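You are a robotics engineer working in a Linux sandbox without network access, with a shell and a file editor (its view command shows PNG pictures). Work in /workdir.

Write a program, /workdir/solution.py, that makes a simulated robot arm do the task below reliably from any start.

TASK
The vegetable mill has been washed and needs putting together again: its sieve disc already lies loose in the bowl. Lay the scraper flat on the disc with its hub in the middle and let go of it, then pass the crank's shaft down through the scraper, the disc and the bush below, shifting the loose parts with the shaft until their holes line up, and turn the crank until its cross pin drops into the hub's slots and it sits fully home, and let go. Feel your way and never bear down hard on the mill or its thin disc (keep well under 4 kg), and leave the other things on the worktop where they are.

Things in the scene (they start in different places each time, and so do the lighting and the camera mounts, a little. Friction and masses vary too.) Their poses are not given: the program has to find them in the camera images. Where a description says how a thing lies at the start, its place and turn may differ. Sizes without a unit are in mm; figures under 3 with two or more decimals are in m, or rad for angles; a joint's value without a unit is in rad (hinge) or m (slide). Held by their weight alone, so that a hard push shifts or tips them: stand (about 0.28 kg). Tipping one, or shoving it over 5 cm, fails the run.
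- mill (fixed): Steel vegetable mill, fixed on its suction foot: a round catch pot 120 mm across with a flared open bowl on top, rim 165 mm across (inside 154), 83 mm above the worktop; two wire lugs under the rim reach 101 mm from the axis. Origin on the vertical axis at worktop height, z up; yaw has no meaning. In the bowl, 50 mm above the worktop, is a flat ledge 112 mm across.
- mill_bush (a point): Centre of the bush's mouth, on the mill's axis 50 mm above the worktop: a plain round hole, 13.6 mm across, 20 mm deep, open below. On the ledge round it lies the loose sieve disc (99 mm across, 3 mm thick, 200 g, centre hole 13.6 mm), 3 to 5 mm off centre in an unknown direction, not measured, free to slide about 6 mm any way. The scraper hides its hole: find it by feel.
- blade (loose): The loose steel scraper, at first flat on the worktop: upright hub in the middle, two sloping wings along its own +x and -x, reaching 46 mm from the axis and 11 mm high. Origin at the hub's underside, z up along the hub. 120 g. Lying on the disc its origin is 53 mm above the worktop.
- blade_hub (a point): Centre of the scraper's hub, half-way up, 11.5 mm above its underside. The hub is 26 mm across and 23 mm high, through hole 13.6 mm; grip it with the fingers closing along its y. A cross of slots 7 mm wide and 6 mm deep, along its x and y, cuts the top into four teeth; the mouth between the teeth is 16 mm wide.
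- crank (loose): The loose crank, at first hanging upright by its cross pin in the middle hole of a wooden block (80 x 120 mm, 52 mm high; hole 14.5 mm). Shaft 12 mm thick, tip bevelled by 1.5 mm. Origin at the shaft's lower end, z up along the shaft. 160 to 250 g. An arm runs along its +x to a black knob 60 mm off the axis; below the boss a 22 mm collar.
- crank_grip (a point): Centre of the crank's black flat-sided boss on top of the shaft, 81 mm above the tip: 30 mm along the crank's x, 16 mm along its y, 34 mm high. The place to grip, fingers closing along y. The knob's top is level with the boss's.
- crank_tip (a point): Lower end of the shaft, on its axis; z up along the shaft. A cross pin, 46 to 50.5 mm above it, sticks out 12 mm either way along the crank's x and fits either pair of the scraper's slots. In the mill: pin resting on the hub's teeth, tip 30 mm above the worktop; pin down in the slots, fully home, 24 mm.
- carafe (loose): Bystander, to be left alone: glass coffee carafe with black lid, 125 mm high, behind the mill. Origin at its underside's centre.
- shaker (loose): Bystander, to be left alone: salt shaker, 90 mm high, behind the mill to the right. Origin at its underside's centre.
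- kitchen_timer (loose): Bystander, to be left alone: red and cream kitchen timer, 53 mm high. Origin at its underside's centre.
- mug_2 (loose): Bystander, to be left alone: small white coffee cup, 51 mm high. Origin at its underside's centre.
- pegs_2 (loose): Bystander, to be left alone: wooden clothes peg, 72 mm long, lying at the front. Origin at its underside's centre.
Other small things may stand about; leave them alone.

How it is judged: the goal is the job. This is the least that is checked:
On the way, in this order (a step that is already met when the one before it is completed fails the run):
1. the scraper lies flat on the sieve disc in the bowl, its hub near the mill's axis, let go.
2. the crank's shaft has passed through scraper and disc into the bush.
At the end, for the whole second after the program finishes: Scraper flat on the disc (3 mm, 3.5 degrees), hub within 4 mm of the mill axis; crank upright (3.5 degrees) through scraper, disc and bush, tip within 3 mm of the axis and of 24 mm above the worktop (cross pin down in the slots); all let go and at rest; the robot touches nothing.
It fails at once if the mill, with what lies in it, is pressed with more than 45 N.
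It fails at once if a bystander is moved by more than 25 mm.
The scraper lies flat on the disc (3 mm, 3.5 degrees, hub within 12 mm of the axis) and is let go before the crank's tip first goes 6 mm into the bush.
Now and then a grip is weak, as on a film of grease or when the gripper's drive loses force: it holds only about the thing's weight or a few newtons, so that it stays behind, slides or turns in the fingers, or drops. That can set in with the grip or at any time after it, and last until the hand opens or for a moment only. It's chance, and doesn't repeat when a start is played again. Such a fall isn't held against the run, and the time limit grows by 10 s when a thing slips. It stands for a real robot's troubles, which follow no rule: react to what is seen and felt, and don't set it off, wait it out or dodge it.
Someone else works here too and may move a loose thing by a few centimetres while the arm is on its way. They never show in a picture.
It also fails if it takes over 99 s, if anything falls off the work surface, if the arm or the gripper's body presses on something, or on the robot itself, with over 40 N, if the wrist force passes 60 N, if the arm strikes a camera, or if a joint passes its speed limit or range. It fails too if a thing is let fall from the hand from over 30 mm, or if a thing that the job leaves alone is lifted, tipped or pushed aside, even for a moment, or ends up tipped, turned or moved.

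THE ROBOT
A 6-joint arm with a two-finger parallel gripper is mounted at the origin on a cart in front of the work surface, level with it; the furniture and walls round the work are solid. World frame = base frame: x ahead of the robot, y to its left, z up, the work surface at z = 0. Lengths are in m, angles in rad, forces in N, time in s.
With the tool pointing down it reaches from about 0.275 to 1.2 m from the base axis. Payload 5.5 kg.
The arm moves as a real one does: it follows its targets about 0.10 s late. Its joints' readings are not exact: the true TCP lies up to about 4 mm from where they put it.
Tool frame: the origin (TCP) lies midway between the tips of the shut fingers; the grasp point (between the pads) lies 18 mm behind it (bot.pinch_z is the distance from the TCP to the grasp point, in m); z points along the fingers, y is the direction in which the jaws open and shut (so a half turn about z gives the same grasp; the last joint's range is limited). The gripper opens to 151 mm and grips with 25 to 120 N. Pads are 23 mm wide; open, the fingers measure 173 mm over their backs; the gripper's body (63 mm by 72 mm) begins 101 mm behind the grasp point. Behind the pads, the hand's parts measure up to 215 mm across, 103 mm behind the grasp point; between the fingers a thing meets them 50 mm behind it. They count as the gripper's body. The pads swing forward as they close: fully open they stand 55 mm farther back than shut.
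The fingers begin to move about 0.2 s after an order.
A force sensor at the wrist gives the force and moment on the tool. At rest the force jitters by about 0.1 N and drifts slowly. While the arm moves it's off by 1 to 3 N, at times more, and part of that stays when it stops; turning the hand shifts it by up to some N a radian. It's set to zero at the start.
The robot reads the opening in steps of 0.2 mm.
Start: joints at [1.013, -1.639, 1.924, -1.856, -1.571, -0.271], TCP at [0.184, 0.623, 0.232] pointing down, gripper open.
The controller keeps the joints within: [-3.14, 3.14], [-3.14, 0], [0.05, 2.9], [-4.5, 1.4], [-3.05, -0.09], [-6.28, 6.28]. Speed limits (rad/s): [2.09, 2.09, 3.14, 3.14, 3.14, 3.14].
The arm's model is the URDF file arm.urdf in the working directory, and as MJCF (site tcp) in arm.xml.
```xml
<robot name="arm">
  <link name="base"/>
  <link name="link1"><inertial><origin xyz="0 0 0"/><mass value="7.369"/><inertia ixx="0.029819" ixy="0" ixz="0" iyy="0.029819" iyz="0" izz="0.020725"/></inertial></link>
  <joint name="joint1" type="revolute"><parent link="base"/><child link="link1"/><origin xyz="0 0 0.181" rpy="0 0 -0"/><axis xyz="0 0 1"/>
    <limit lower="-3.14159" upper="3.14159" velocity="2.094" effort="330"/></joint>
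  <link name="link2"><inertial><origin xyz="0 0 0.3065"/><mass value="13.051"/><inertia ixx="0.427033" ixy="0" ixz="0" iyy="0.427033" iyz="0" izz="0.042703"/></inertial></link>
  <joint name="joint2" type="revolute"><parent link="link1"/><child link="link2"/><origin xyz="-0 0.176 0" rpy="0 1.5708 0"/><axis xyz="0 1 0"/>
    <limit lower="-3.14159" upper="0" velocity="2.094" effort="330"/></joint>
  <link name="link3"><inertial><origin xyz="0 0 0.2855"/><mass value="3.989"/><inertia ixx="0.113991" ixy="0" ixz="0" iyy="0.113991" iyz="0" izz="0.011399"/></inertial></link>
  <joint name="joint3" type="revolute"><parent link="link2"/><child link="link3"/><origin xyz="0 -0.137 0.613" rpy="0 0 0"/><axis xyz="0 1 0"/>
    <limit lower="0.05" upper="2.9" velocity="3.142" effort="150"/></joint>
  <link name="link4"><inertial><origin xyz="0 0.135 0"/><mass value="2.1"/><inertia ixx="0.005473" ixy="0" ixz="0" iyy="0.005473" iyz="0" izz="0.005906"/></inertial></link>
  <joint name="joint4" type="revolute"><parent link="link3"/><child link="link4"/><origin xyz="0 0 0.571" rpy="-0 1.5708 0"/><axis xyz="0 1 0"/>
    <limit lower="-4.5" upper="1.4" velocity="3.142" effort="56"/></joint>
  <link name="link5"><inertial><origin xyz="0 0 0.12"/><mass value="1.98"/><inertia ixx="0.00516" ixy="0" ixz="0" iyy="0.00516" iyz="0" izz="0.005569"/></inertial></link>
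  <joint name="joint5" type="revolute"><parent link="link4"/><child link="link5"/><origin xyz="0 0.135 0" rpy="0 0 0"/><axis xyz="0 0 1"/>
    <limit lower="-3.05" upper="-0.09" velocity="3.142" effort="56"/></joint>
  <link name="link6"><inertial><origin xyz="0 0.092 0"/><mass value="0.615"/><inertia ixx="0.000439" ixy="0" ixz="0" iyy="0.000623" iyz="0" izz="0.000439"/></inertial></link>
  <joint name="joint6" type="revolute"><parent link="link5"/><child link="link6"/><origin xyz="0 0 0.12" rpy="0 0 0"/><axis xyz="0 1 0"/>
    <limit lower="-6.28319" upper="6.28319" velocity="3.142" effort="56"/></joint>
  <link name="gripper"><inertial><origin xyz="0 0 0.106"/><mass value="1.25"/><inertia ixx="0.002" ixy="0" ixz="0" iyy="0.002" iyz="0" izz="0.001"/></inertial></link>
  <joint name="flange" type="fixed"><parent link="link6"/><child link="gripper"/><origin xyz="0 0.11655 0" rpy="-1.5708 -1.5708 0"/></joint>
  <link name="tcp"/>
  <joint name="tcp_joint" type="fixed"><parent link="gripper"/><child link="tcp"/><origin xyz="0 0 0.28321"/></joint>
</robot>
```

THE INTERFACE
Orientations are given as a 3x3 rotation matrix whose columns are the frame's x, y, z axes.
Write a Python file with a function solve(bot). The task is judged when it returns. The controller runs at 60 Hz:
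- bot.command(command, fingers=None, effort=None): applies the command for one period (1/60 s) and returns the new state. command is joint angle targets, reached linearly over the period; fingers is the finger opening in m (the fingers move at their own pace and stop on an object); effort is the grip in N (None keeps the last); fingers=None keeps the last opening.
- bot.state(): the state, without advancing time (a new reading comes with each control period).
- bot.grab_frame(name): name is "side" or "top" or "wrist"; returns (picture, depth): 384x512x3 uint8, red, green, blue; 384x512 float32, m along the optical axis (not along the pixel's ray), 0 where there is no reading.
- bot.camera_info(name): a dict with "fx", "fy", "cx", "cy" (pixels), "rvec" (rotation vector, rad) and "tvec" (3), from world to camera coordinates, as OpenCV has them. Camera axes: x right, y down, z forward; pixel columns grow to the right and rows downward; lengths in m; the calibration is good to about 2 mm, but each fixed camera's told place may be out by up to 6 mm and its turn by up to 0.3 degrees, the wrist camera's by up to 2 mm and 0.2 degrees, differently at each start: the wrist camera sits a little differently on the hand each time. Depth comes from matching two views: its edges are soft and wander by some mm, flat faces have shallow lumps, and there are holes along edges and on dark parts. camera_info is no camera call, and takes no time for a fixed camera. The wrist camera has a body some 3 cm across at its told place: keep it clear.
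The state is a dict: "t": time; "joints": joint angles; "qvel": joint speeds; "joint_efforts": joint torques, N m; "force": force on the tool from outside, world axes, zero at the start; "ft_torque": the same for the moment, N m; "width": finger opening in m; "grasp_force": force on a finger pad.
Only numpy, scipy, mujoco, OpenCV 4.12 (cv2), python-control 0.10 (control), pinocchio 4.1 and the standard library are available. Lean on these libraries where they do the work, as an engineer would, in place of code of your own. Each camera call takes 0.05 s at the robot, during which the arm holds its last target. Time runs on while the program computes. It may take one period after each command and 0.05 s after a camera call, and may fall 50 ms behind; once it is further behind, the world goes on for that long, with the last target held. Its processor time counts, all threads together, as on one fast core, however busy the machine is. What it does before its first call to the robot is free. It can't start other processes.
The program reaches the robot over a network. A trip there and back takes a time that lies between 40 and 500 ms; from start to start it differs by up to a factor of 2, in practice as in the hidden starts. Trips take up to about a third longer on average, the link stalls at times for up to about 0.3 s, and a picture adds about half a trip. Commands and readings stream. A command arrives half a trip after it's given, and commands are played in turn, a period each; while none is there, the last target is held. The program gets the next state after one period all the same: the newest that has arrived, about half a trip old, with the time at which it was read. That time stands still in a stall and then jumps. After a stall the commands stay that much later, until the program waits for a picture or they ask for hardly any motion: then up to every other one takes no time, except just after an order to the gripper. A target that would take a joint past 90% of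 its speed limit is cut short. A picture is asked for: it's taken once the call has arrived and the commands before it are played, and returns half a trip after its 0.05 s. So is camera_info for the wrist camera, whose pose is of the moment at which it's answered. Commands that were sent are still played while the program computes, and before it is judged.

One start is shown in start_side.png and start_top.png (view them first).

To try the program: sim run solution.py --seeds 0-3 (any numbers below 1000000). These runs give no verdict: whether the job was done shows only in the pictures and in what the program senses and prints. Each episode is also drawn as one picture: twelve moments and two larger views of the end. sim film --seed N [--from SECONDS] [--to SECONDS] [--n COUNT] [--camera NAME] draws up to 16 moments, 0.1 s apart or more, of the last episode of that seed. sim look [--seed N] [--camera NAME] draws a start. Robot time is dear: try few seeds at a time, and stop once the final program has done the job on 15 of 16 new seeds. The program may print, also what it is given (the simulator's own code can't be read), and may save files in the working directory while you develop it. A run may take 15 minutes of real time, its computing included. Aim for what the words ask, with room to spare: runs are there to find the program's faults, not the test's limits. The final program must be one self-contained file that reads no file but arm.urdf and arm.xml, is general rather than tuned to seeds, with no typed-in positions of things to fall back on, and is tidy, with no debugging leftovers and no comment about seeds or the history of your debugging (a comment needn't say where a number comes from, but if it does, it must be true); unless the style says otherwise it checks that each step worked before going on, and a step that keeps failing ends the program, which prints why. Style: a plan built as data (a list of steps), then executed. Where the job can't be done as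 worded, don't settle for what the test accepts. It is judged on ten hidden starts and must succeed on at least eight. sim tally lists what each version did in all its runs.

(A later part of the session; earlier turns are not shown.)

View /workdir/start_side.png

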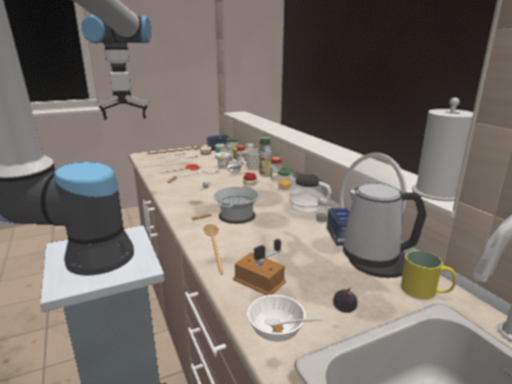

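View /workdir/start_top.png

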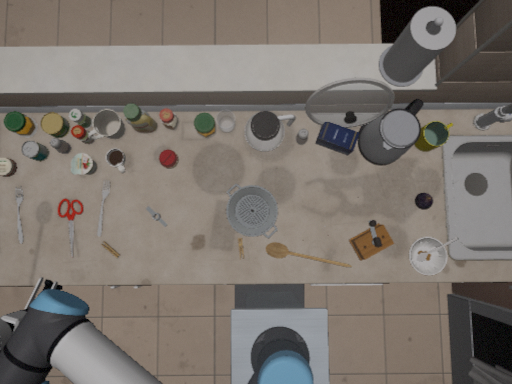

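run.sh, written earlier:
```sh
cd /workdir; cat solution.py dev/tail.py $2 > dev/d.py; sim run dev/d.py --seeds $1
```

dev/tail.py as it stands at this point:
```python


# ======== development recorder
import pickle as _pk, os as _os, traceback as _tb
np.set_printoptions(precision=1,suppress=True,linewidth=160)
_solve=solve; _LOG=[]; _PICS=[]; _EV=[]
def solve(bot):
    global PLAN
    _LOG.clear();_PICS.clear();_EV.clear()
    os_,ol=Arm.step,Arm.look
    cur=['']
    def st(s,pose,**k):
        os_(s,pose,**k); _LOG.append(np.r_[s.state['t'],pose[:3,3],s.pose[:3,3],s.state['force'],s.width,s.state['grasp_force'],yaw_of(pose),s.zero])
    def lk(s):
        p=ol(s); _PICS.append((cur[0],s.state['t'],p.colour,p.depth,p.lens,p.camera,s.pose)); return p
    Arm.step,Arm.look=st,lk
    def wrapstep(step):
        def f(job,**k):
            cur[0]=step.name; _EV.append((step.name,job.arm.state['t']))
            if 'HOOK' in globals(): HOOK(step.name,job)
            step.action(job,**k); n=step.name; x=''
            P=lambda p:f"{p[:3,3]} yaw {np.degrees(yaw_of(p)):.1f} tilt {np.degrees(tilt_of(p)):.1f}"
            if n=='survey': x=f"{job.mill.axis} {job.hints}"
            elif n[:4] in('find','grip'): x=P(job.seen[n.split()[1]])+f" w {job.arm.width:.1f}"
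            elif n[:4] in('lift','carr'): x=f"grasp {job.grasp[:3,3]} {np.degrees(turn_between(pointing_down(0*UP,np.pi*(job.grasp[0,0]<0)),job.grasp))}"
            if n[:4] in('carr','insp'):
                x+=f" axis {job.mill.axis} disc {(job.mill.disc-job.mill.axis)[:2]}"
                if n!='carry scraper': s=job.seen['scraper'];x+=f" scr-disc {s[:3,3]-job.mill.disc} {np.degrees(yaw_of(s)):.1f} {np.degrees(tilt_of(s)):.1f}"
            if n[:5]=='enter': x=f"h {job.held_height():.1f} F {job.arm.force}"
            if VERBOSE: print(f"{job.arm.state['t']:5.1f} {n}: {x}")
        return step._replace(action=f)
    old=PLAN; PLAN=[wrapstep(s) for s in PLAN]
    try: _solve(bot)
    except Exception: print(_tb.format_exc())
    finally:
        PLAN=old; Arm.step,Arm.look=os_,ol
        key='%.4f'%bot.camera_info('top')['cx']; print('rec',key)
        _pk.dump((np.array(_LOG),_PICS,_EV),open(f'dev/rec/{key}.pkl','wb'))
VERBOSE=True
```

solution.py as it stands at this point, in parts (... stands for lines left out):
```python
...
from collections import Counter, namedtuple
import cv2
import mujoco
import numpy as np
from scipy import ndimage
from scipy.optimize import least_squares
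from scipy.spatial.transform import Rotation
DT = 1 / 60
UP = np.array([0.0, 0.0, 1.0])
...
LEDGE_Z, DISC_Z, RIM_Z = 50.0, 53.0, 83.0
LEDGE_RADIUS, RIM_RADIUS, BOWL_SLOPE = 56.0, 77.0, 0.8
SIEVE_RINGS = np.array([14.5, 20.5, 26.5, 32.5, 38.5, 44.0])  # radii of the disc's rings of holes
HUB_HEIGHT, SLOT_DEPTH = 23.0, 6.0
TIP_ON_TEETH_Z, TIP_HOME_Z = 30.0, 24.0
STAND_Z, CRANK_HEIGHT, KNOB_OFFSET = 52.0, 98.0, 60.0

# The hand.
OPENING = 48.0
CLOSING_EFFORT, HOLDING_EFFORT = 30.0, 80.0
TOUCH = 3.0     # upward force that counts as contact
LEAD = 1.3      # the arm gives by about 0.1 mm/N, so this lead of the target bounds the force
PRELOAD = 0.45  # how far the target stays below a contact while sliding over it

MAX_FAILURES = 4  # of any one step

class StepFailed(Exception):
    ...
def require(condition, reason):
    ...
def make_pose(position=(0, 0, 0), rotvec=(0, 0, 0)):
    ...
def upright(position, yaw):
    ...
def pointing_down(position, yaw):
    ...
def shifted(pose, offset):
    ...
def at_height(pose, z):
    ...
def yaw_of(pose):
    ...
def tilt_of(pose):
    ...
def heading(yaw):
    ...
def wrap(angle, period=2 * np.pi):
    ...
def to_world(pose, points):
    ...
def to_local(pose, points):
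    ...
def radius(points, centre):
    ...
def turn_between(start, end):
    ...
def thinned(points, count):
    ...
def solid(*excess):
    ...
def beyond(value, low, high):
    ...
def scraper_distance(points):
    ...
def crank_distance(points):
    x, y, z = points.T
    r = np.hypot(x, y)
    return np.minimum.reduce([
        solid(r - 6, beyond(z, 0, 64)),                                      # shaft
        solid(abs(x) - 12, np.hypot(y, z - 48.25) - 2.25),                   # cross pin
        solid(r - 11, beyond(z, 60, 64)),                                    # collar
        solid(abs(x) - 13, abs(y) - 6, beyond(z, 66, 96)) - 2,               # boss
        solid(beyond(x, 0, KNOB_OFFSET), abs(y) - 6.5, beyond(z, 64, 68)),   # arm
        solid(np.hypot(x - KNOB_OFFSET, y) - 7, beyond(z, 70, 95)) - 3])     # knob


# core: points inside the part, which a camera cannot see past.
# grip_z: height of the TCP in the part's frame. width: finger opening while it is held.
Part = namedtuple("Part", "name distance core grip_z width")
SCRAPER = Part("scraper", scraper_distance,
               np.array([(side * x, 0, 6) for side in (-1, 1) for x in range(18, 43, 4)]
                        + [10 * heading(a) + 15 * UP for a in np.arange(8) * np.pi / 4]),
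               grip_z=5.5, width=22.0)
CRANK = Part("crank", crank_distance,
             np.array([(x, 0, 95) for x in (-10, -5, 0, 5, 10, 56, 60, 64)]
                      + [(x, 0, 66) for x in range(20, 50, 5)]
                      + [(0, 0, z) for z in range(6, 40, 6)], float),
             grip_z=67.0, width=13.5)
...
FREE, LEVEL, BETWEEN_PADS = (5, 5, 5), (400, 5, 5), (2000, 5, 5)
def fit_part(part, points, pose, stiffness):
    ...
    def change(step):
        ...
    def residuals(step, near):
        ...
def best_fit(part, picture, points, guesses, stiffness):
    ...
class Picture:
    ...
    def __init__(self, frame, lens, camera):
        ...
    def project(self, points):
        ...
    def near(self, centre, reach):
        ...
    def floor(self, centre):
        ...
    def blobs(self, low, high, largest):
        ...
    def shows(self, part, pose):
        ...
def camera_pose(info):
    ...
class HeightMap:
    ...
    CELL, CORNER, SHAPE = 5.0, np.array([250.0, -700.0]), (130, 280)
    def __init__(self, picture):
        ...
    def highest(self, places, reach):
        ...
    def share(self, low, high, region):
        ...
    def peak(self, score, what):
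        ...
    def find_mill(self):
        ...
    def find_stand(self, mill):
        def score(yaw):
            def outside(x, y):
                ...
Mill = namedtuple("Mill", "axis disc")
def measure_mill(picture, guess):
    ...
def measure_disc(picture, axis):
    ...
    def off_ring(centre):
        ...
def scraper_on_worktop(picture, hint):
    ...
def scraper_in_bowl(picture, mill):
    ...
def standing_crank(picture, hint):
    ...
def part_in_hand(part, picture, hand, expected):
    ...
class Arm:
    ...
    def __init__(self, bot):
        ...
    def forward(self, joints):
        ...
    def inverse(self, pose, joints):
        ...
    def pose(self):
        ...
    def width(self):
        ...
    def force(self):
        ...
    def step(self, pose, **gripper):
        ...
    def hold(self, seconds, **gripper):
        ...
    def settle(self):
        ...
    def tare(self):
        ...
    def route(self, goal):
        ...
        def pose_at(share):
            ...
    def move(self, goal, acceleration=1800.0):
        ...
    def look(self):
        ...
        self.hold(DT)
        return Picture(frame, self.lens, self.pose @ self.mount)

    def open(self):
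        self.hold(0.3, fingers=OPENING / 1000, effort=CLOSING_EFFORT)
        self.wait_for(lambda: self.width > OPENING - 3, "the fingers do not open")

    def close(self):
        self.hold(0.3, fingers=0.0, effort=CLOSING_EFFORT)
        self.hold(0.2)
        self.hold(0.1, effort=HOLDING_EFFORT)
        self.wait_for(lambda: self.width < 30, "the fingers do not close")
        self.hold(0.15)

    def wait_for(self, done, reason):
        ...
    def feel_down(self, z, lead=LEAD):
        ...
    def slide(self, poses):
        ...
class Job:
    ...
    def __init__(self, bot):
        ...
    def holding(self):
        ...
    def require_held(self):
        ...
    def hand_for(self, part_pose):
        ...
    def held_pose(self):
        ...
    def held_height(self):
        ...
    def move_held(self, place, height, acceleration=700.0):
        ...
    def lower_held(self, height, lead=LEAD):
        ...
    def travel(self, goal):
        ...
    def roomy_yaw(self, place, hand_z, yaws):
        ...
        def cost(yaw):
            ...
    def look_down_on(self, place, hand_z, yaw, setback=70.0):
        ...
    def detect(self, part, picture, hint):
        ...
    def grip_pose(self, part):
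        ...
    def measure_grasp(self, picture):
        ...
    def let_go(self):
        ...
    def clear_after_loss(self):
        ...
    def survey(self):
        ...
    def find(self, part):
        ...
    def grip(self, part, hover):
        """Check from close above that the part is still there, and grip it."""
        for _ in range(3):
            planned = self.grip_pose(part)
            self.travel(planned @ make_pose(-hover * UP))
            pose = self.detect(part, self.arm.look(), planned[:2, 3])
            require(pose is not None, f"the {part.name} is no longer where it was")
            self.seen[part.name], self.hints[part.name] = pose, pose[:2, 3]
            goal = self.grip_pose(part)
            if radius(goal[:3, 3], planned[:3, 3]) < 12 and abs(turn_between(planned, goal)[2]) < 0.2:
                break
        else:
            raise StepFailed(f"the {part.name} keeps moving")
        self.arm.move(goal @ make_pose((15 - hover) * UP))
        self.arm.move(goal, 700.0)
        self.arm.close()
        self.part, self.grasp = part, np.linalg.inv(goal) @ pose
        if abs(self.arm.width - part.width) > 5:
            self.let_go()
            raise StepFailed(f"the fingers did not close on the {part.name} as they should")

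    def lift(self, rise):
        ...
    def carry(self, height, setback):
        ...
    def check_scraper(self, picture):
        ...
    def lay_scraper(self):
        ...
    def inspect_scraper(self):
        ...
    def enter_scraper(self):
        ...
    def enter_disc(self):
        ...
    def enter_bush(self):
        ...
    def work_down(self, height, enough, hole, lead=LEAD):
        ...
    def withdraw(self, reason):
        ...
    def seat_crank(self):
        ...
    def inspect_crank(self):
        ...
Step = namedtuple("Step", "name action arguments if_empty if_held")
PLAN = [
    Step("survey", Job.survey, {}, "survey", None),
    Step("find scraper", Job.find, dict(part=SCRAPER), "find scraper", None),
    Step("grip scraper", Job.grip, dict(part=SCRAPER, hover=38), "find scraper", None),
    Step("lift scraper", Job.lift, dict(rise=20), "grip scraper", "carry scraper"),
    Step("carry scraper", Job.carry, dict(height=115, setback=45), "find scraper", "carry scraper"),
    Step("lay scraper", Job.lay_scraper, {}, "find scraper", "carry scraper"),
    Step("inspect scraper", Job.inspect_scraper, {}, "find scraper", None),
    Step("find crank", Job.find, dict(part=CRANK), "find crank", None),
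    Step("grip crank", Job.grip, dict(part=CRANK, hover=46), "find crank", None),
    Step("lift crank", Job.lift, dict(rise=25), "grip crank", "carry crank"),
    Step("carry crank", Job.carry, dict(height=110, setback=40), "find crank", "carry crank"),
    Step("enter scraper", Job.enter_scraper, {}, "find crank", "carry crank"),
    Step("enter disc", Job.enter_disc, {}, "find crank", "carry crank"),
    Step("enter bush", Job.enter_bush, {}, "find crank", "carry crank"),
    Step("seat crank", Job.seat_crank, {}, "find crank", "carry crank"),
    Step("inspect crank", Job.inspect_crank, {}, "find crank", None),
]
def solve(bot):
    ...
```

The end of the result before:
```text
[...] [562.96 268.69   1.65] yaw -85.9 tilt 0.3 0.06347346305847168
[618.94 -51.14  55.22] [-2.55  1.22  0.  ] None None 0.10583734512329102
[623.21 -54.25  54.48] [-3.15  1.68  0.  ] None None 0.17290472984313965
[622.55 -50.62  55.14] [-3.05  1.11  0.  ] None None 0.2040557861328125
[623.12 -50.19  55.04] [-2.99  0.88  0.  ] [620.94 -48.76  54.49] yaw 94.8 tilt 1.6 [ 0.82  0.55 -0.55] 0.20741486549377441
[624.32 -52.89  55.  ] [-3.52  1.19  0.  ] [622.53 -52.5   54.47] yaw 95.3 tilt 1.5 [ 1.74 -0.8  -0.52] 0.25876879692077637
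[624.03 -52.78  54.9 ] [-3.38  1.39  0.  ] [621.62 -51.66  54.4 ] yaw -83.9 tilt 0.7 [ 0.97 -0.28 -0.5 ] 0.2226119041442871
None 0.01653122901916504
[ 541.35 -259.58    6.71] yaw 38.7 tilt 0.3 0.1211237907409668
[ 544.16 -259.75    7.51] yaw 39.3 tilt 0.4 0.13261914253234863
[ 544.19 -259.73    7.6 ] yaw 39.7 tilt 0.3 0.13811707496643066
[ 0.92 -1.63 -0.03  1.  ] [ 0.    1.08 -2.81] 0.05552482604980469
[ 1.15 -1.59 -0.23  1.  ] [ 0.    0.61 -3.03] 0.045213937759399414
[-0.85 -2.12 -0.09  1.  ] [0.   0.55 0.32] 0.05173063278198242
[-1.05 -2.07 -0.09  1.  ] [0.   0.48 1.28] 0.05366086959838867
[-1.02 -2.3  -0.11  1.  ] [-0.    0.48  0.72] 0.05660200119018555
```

```bash
cd /workdir; bash dev/run.sh 1-3
```

```text
seed 1: ran (35.64 s, 1.4 s of it while the program computed)
  peaks (forces smoothed over 0.04 s; joint_speed as a share of its limit): {'wrist_N': 22.11, 'joint_speed': 0.74}
  printed:
      0.1 survey: [617.5 -47.5  53. ] {'crank': array([ 537.5, -247.5]), 'scraper': array([537.5, 152.5])}
      4.4 find scraper: [560.7 264.1   1.3] yaw -86.1 tilt 1.4 w 48.0
      7.5 grip scraper: [558.5 263.6   1.9] yaw -85.2 tilt 0.7 w 18.4
      8.4 lift scraper: grasp [0.5 0.  6.6] [-0.1  1.2  1.9]
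     11.7 carry scraper: grasp [ 0.5 -0.   6.5] [-0.1  1.4  2.2] axis [621.1 -54.9  55. ] disc [-2.7  1.9]
     14.8 lay scraper: 
     15.5 inspect scraper:  axis [621.2 -54.8  54.9] disc [-2.8  2. ] scr-disc [ 0.8 -1.1 -0.4] -84.3 0.7
     16.9 find crank: [ 541.5 -261.4    7.2] yaw 37.9 tilt 0.6 w 48.0
     20.5 grip crank: [ 541.5 -256.2    7.5] yaw 36.8 tilt 0.4 w 12.6
     21.4 lift crank: grasp [ 0.9 -0.1 67.5] [ 0.1  0.5 -1.6]
     24.2 carry crank: grasp [ 1.  -0.7 67.8] [ 0.1  0.2 -2. ] axis [623.6 -51.6  54.9] disc [-3.4  1.8] scr-disc [ 1.6 -0.7 -0.6] -84.0 1.3
     27.0 enter scraper: h 67.0 F [-0.2 -0.1 -0. ]
     28.4 enter disc: h 49.5 F [-0.1 -1.3  2.4]
     31.1 enter bush: h 32.6 F [-1.6 -1.2  1.9]
     33.4 seat crank: 
     34.1 inspect crank:  axis [623.2 -51.6  54.7] disc [-0.7  1.3] scr-disc [-0.7 -0.3 -0.4] -84.0 1.3
    The mill is assembled after 34.1 s.
    rec 251.0641
seed 2: ran (36.83 s, 1.18 s of it while the program computed)
  peaks (forces smoothed over 0.04 s; joint_speed as a share of its limit): {'wrist_N': 23.69, 'joint_speed': 0.74}; upsets: ['blade was moved 19 mm at 5.8 s']
  printed:
      0.1 survey: [557.5  92.5  53. ] {'crank': array([397.5, 397.5]), 'scraper': array([ 397.5, -212.5])}
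      5.3 find scraper: [ 387.7 -255.2    0.7] yaw 37.3 tilt 0.8 w 48.0
      8.5 grip scraper: [ 402.  -261.7    0.8] yaw 37.1 tilt 0.3 w 18.8
      9.4 lift scraper: grasp [0.1 0.  6.5] [-0.1  1.4  1.2]
     12.0 carry scraper: grasp [0.1 0.1 6.5] [-0.1  1.4  1.1] axis [555.9  92.6  54.5] disc [-1.9 -3.1]
     15.2 lay scraper: 
     15.9 inspect scraper:  axis [555.9  92.6  54.5] disc [-1.9 -3. ] scr-disc [ 0.8 -0.9 -0.5] -141.5 0.7
     17.5 find crank: [392.1 395.7   7.2] yaw 19.5 tilt 0.4 w 48.0
     21.7 grip crank: [394.3 401.9   7.2] yaw 18.1 tilt 0.2 w 12.8
     22.6 lift crank: grasp [ 1.8 -0.  67.6] [-0.   1.  -1.3]
     25.6 carry crank: grasp [ 1.1 -0.9 68.2] [-0.   0.4 -2.2] axis [559.2  97.3  54.4] disc [-2.9 -2.8] scr-disc [ 2.5 -0.5 -0.7] 38.7 0.2
     28.2 enter scraper: h 67.0 F [0.3 0.1 0.3]
     29.6 enter disc: h 49.6 F [ 0.5 -1.   0.4]
     32.3 enter bush: h 32.5 F [-0.1 -2.1  1.5]
     34.7 seat crank: 
     35.4 inspect crank:  axis [559.   97.3  54.2] disc [-1.3  0.2] scr-disc [ 1.  -3.5 -0.5] 38.7 0.2
    The mill is assembled after 35.4 s.
    rec 251.0641
seed 3: ran (43.83 s, 1.72 s of it while the program computed)
  peaks (forces smoothed over 0.04 s; joint_speed as a share of its limit): {'wrist_N': 21.57, 'joint_speed': 0.75}; upsets: ['blade was moved 25 mm at 6.3 s']
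  printed:
      0.1 survey: [512.5 -82.5  53. ] {'crank': array([412.5, 327.5]), 'scraper': array([ 412.5, -492.5])}
      7.0 find scraper: [ 442.6 -329.9   -1.5] yaw 10.4 tilt 0.3 w 48.0
     10.2 grip scraper: [ 440.1 -326.5    0.4] yaw 10.9 tilt 0.4 w 18.8
    12.6 s, lift scraper: the part slips in the fingers
     14.6 grip scraper: [ 439.8 -326.     0.3] yaw 10.8 tilt 0.1 w 18.8
     15.5 lift scraper: grasp [0.5 0.  6.1] [-0.1  1.4  1.9]
     17.8 carry scraper: grasp [ 0.3 -0.2  6.1] [-0.1  1.8  1.8] axis [516.4 -75.4  53.4] disc [4.3 1.3]
     21.0 lay scraper: 
     21.8 inspect scraper:  axis [516.4 -75.3  53.2] disc [4.1 1.3] scr-disc [ 0.2 -0.2 -0.2] -167.6 0.9
     23.6 find crank: [414.5 335.9   5.9] yaw 7.1 tilt 0.3 w 48.0
     28.0 grip crank: [416.1 335.5   6.3] yaw 7.4 tilt 0.4 w 12.8
     28.9 lift crank: grasp [ 1.3  0.1 67.4] [-0.1  0.6 -2. ]
     32.0 carry crank: grasp [ 1.1  1.9 67.7] [-0.1  0.4  0.4] axis [519.7 -73.8  52.7] disc [3.3 1.6] scr-disc [ 2.2 -0.8 -0.4] 11.4 1.8
     34.8 enter scraper: h 67.1 F [ 0.1  0.2 -0.1]
     36.2 enter disc: h 50.2 F [-0.8  0.6  5.1]
     39.3 enter bush: h 32.5 F [1.6 0.9 0.6]
     41.6 seat crank: 
     42.3 inspect crank:  axis [519.2 -73.5  52.7] disc [1.3 0.5] scr-disc [ 4.6  0.  -0.3] 11.4 1.8
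    The mill is assembled after 42.3 s.
    rec 251.0641
seed 1 drawn, picture: /workdir/pics/film_6_1.png
seed 2 drawn, picture: /workdir/pics/film_6_2.png
seed 3 drawn, picture: /workdir/pics/film_6_3.png
3 run
```

View /workdir/pics/film_6_3.png

```bash
cd /workdir; sed -i "s|key='%.4f'%bot.camera_info('top')\['cx'\]|key='%05d'%(abs(bot.camera_info('top')['tvec'][0])*1e8%1e5)|" dev/tail.py; cat > dev/pl.py <<'E'
import sys,pickle,numpy as np,cv2
import matplotlib; matplotlib.use('Agg'); import matplotlib.pyplot as plt
L,P,E=pickle.load(open(f'/workdir/dev/rec/{sys.argv[1]}.pkl','rb'))
a,b=(float(sys.argv[2]),float(sys.argv[3])) if len(sys.argv)>2 else (0,200)
L=L[(L[:,0]>a)&(L[:,0]<b)]
fig,ax=plt.subplots(4,figsize=(18,12),sharex=True)
ax[0].plot(L[:,0],L[:,[3,6]]);ax[1].plot(L[:,0],L[:,7:10]);ax[2].plot(L[:,0],np.clip(L[:,4:6]-L[:,1:3],-3,3),L[:,0],np.clip(L[:,6]-L[:,3],-3,3));ax[3].plot(L[:,0],L[:,10:12])
for n,t in E:
    if a<t<b: ax[0].axvline(t,c='k');ax[0].text(t,L[:,3].max(),n,rotation=90,va='top')
for x in ax:x.grid()
plt.tight_layout();plt.savefig('/workdir/m3.png',dpi=90)
ims=[]
for n,t,c,*_ in P:
    if a<t<b: c=c[20:320,106:406,::-1].copy();cv2.putText(c,f'{n} {t:.1f}',(3,15),0,.5,(0,255,255));ims.append(c)
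while len(ims)%6 or not ims: ims.append(np.zeros((300,300,3),'u1'))
cv2.imwrite('/workdir/m.png',np.vstack([np.hstack(ims[i:i+6]) for i in range(0,len(ims),6)]))
E
python3 dev/pl.py 251.0641 8 50
```

View /workdir/m3.png

View /workdir/m.png

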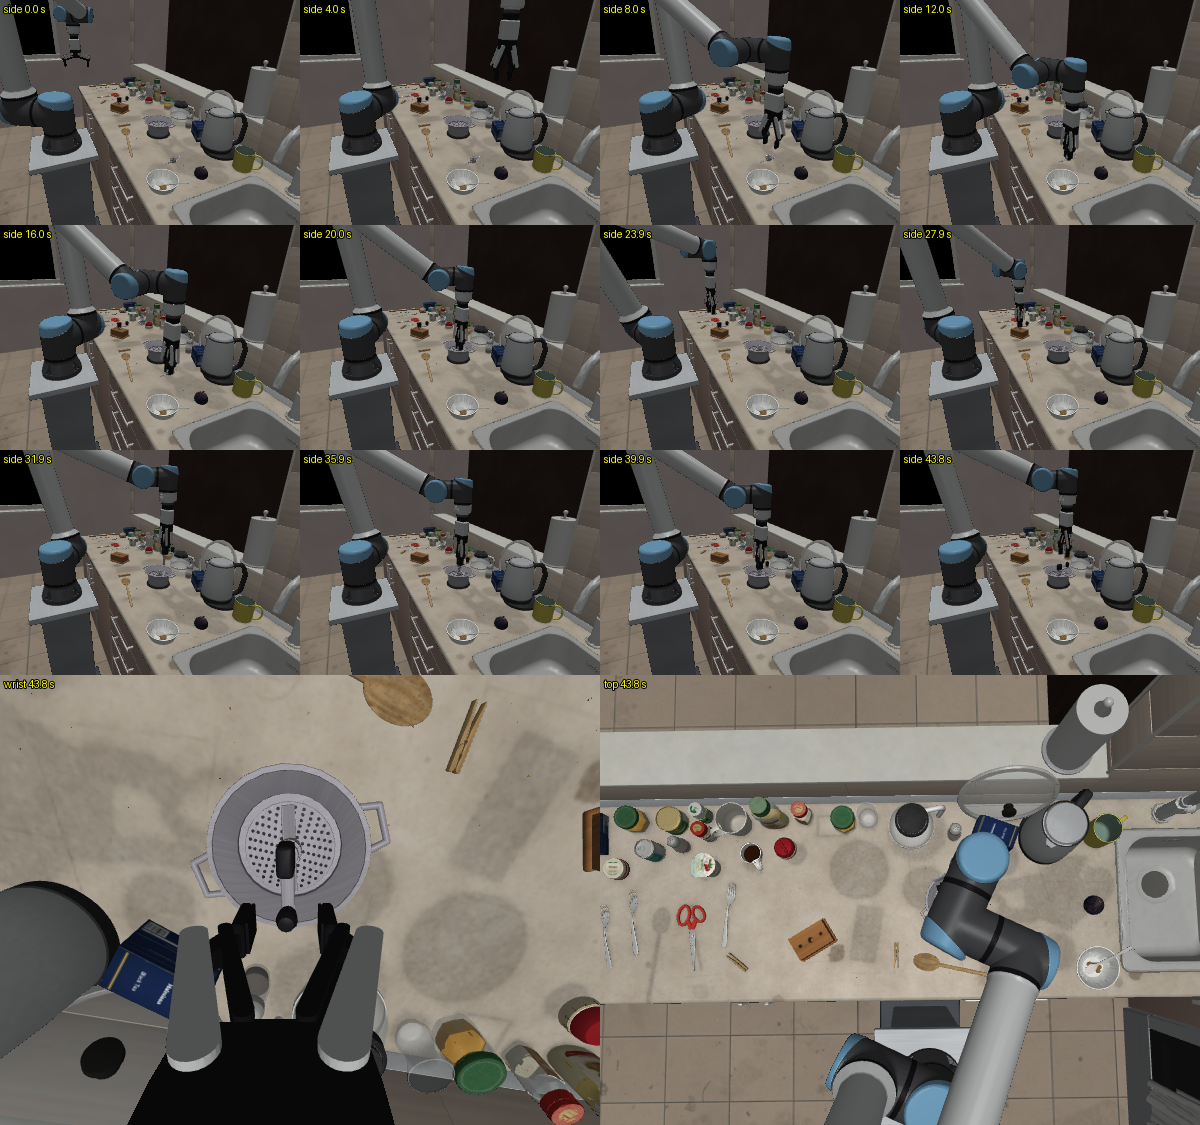

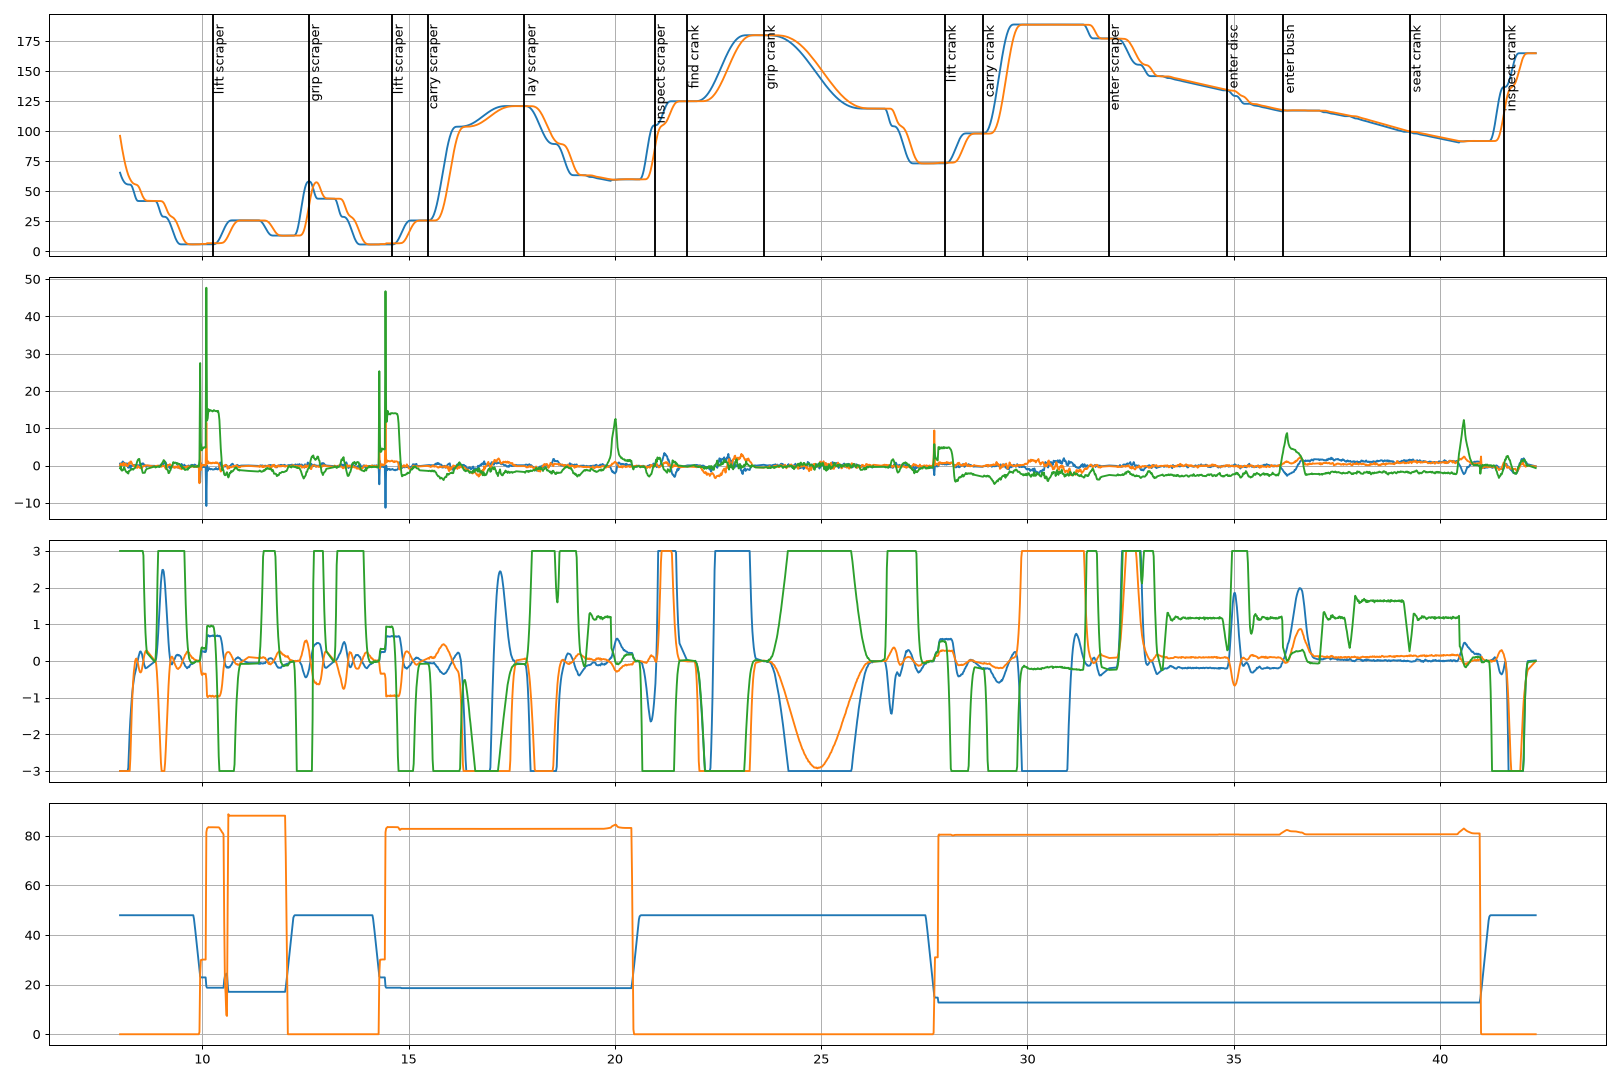

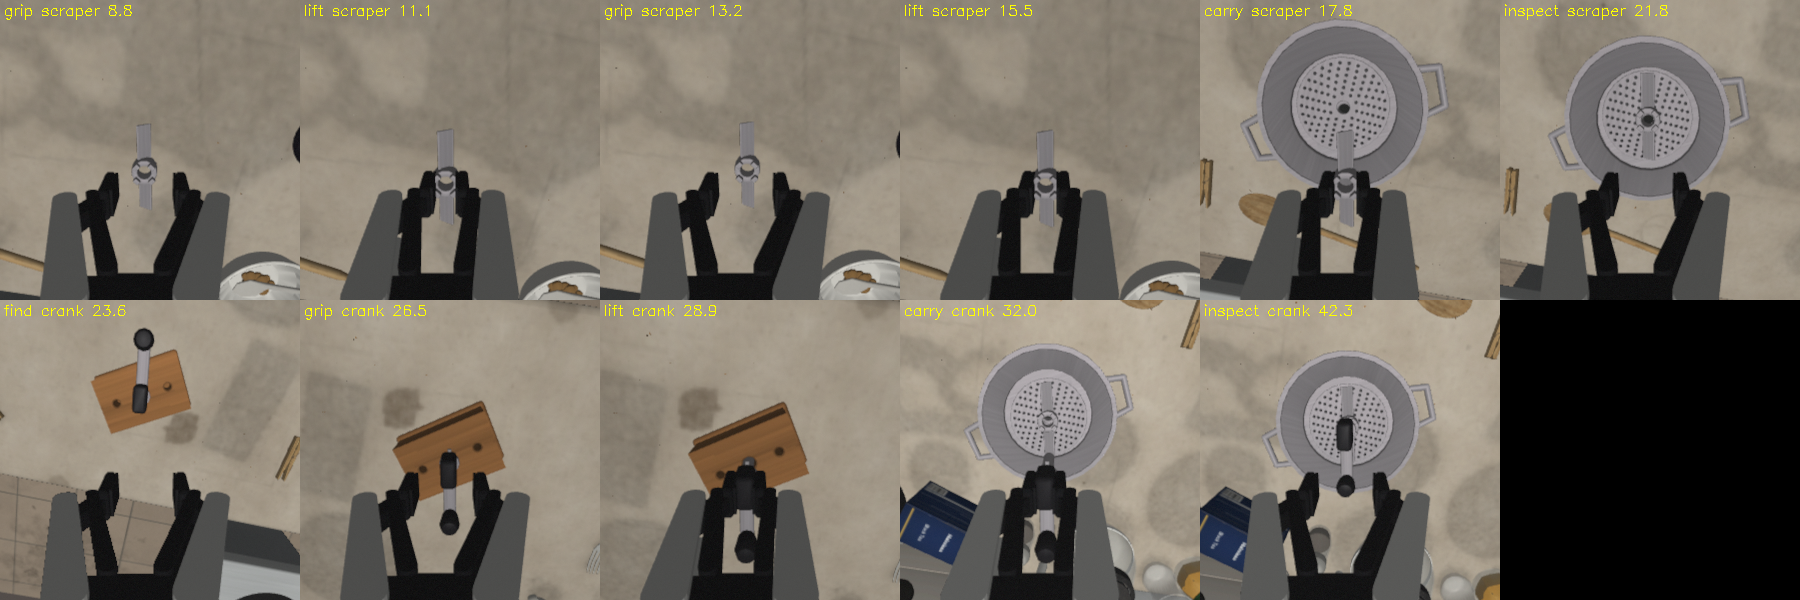

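```bash
cd /workdir; python3 - <<'E'
s=open('solution.py').read()
s=s.replace('''        self.hold(0.3, fingers=0.0, effort=CLOSING_EFFORT)
        self.hold(0.2)
        self.hold(0.1, effort=HOLDING_EFFORT)
        self.wait_for(lambda: self.width < 30, "the fingers do not close")
        self.hold(0.15)
''','''        self.hold(0.3, fingers=0.0, effort=CLOSING_EFFORT)
        self.wait_for(lambda: self.width < 30, "the fingers do not close")
        for effort in np.linspace(CLOSING_EFFORT, holding_effort, 15):  # a sudden squeeze jolts
            self.hold(DT, effort=effort)
        self.hold(0.25)
''').replace("def close(self):","def close(self, holding_effort):").replace("self.arm.close()","self.arm.close(part.effort)")
s=s.replace("CLOSING_EFFORT, HOLDING_EFFORT = 30.0, 80.0","CLOSING_EFFORT = 30.0").replace("grip_z width\")","grip_z width effort\")").replace("width=22.0)","width=21.5, effort=55.0)").replace("width=13.5)","width=13.0, effort=90.0)")
open('solution.py','w').write(s)
E
cat > dev/h1.py <<'E'
def HOOK(n,job):
    if n=='enter scraper':
        for i in range(6):
            if i>=3: job.arm.move(shifted(job.arm.target,[4,3,2]))
            p=job.arm.look(); job.measure_grasp(p); m=measure_mill(p,job.mill.axis); s=scraper_in_bowl(p,m)
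            print('   ',job.grasp[:3,3],np.degrees(turn_between(pointing_down(0*UP,np.pi),job.grasp)),m.axis,m.disc,s[:3,3],np.round(np.degrees(yaw_of(s)),1))
E
bash dev/run.sh 4-5 dev/h1.py
```

```text
seed 4: ran (49.73 s, 2.36 s of it while the program computed)
  peaks (forces smoothed over 0.04 s; joint_speed as a share of its limit): {'wrist_N': 12.81, 'joint_speed': 0.74}
  printed:
      0.1 survey: [502.5  -7.5  53. ] {'crank': array([ 382.5, -322.5]), 'scraper': array([382.5, 307.5])}
      3.7 find scraper: [434.3 335.8  -0.1] yaw -78.8 tilt 0.9 w 48.0
      6.5 grip scraper: [432.6 335.8  -0.1] yaw -77.1 tilt 0.9 w 21.1
      7.5 lift scraper: grasp [0.1 0.  6.3] [-0.1  1.5  1.1]
     10.2 carry scraper: grasp [0.5 0.1 6.2] [-0.1  2.1  1.7] axis [510.1  -9.7  52.7] disc [-3.1 -1.6]
     13.4 lay scraper: 
     14.2 inspect scraper:  axis [510.2  -9.5  52.7] disc [-3.2 -1.6] scr-disc [ 0.3 -1.  -0.5] -76.7 0.2
     15.8 find crank: [ 389.5 -331.7    5.2] yaw 36.6 tilt 0.8 w 48.0
     19.5 grip crank: [ 387.2 -327.7    5.4] yaw 34.7 tilt 0.6 w 15.4
    22.1 s, lift crank: the part slips in the fingers
     24.5 grip crank: [ 385.1 -324.2    5.2] yaw 34.1 tilt 0.4 w 12.6
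     25.4 lift crank: grasp [ 1.2 -0.3 67.5] [ 0.2  0.8 -1.7]
     28.4 carry crank: grasp [ 1.1 -1.4 67.7] [ 0.2  0.7 -3.2] axis [511.   -6.9  52.8] disc [-3.6 -1.9] scr-disc [ 2.2 -0.7 -0.3] -75.2 1.8
        [ 1.  -1.3 67.7] [ 0.2  0.6 -3. ] [511.   -7.   52.7] [507.3  -8.8  52.7] [509.3  -9.6  52.1] -76.5
        [ 2.5 -0.9 74.2] [ 0.2  1.5 -2.1] [511.   -7.2  52.7] [507.4  -8.9  52.7] [509.5  -9.6  52.5] -76.6
        [ 2.7 -0.9 74.2] [ 0.2  1.6 -3. ] [510.9  -7.1  52.7] [507.4  -8.8  52.7] [509.1  -9.3  52.6] -75.7
        [ 2.5 -1.  74.3] [ 0.2  1.5 -2.7] [510.8  -7.2  52.7] [507.4  -8.8  52.7] [509.   -9.6  52.3] -75.3
        [ 2.5 -0.8 74.3] [ 0.2  1.6 -3. ] [510.9  -7.1  52.7] [507.3  -8.7  52.7] [509.4  -9.5  52.1] -76.9
        [ 2.7 -1.3 74.3] [ 0.2  1.6 -2.3] [510.9  -7.   52.6] [507.4  -8.8  52.6] [508.8 -10.   51.9] -76.9
     35.8 enter scraper: h 67.0 F [-0.3  0.2 -0.1]
     38.2 enter disc: h 50.6 F [-0.5 -2.4  3.8]
     44.6 enter bush: h 32.5 F [-0.9 -1.4  2.1]
     47.2 seat crank: 
     48.0 inspect crank:  axis [510.8  -7.1  52.5] disc [-0.8  1.4] scr-disc [-0.3 -3.8 -0. ] -75.2 1.8
    The mill is assembled after 48.0 s.
    rec 66116
seed 5: ran (39.73 s, 1.93 s of it while the program computed)
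  peaks (forces smoothed over 0.04 s; joint_speed as a share of its limit): {'wrist_N': 13.76, 'joint_speed': 0.74}
  printed:
      0.1 survey: [577.5  22.5  53. ] {'crank': array([372.5, 282.5]), 'scraper': array([ 372.5, -237.5])}
      5.4 find scraper: [ 514.8 -255.    -0.3] yaw 84.8 tilt 0.9 w 48.0
      8.2 grip scraper: [ 514.7 -255.6   -0.3] yaw 84.3 tilt 0.2 w 21.1
      9.1 lift scraper: grasp [-0.   0.   6.2] [-0.1 -0.1  0.2]
     11.4 carry scraper: grasp [-0.   0.1  6.3] [-0.1 -0.1  0.1] axis [578.7  23.4  52.6] disc [ 1.3 -3.1]
     14.5 lay scraper: 
     15.2 inspect scraper:  axis [578.3  23.3  52.6] disc [ 1.4 -3.1] scr-disc [ 0.9 -0.4 -0.1] 84.4 0.2
     16.7 find crank: [374.5 286.    4.9] yaw 54.4 tilt 0.4 w 48.0
     20.8 grip crank: [373.6 286.8   5. ] yaw 56.2 tilt 0.4 w 12.6
     21.7 lift crank: grasp [ 1.5  0.  67.5] [-0.   0.6 -0.5]
     24.5 carry crank: grasp [ 1.3 -0.5 67.7] [-0.   0.5 -1. ] axis [578.5  23.6  52.5] disc [ 0.6 -3.8] scr-disc [ 1.9  1.5 -0.6] 83.2 0.7
        [ 1.3 -0.2 67.7] [-0.   0.5 -0.3] [578.3  23.9  52.4] [579.   19.8  52.4] [580.6  21.2  52. ] -97.0
        [ 1.1  1.9 67.7] [-0.   0.5  1.8] [578.4  23.9  52.5] [579.   19.8  52.5] [580.7  20.9  52. ] -96.7
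        [ 1.  -0.3 67.7] [-0.   0.3 -1.2] [578.4  23.9  52.4] [579.   19.8  52.4] [580.5  21.4  52.1] -96.7
        [ 1.4 -0.6 67.7] [-0.   0.4  0.5] [578.2  23.9  52.4] [579.   20.   52.4] [581.   21.1  51.9] -96.6
        [ 1.1 -0.7 67.8] [-0.   0.3 -1.1] [578.3  24.1  52.4] [579.   20.   52.4] [580.5  21.3  51.9] -96.2
        [ 0.9  1.4 67.8] [-0.   0.4  2.2] [578.1  24.2  52.4] [578.9  20.1  52.4] [580.6  21.2  52. ] 84.1
     31.0 enter scraper: h 67.0 F [ 0.2  0.2 -0.3]
     32.3 enter disc: h 49.7 F [-0.5  0.5  4.5]
     35.1 enter bush: h 32.6 F [-0.4 -1.4  0.4]
     37.3 seat crank: 
     38.0 inspect crank:  axis [578.2  23.8  52.4] disc [ 0.7 -1.8] scr-disc [ 2.1 -0.6 -0.5] 83.2 0.7
    The mill is assembled after 38.0 s.
    rec 09795
seed 4 drawn, picture: /workdir/pics/film_8_4.png
seed 5 drawn, picture: /workdir/pics/film_8_5.png
2 run
```

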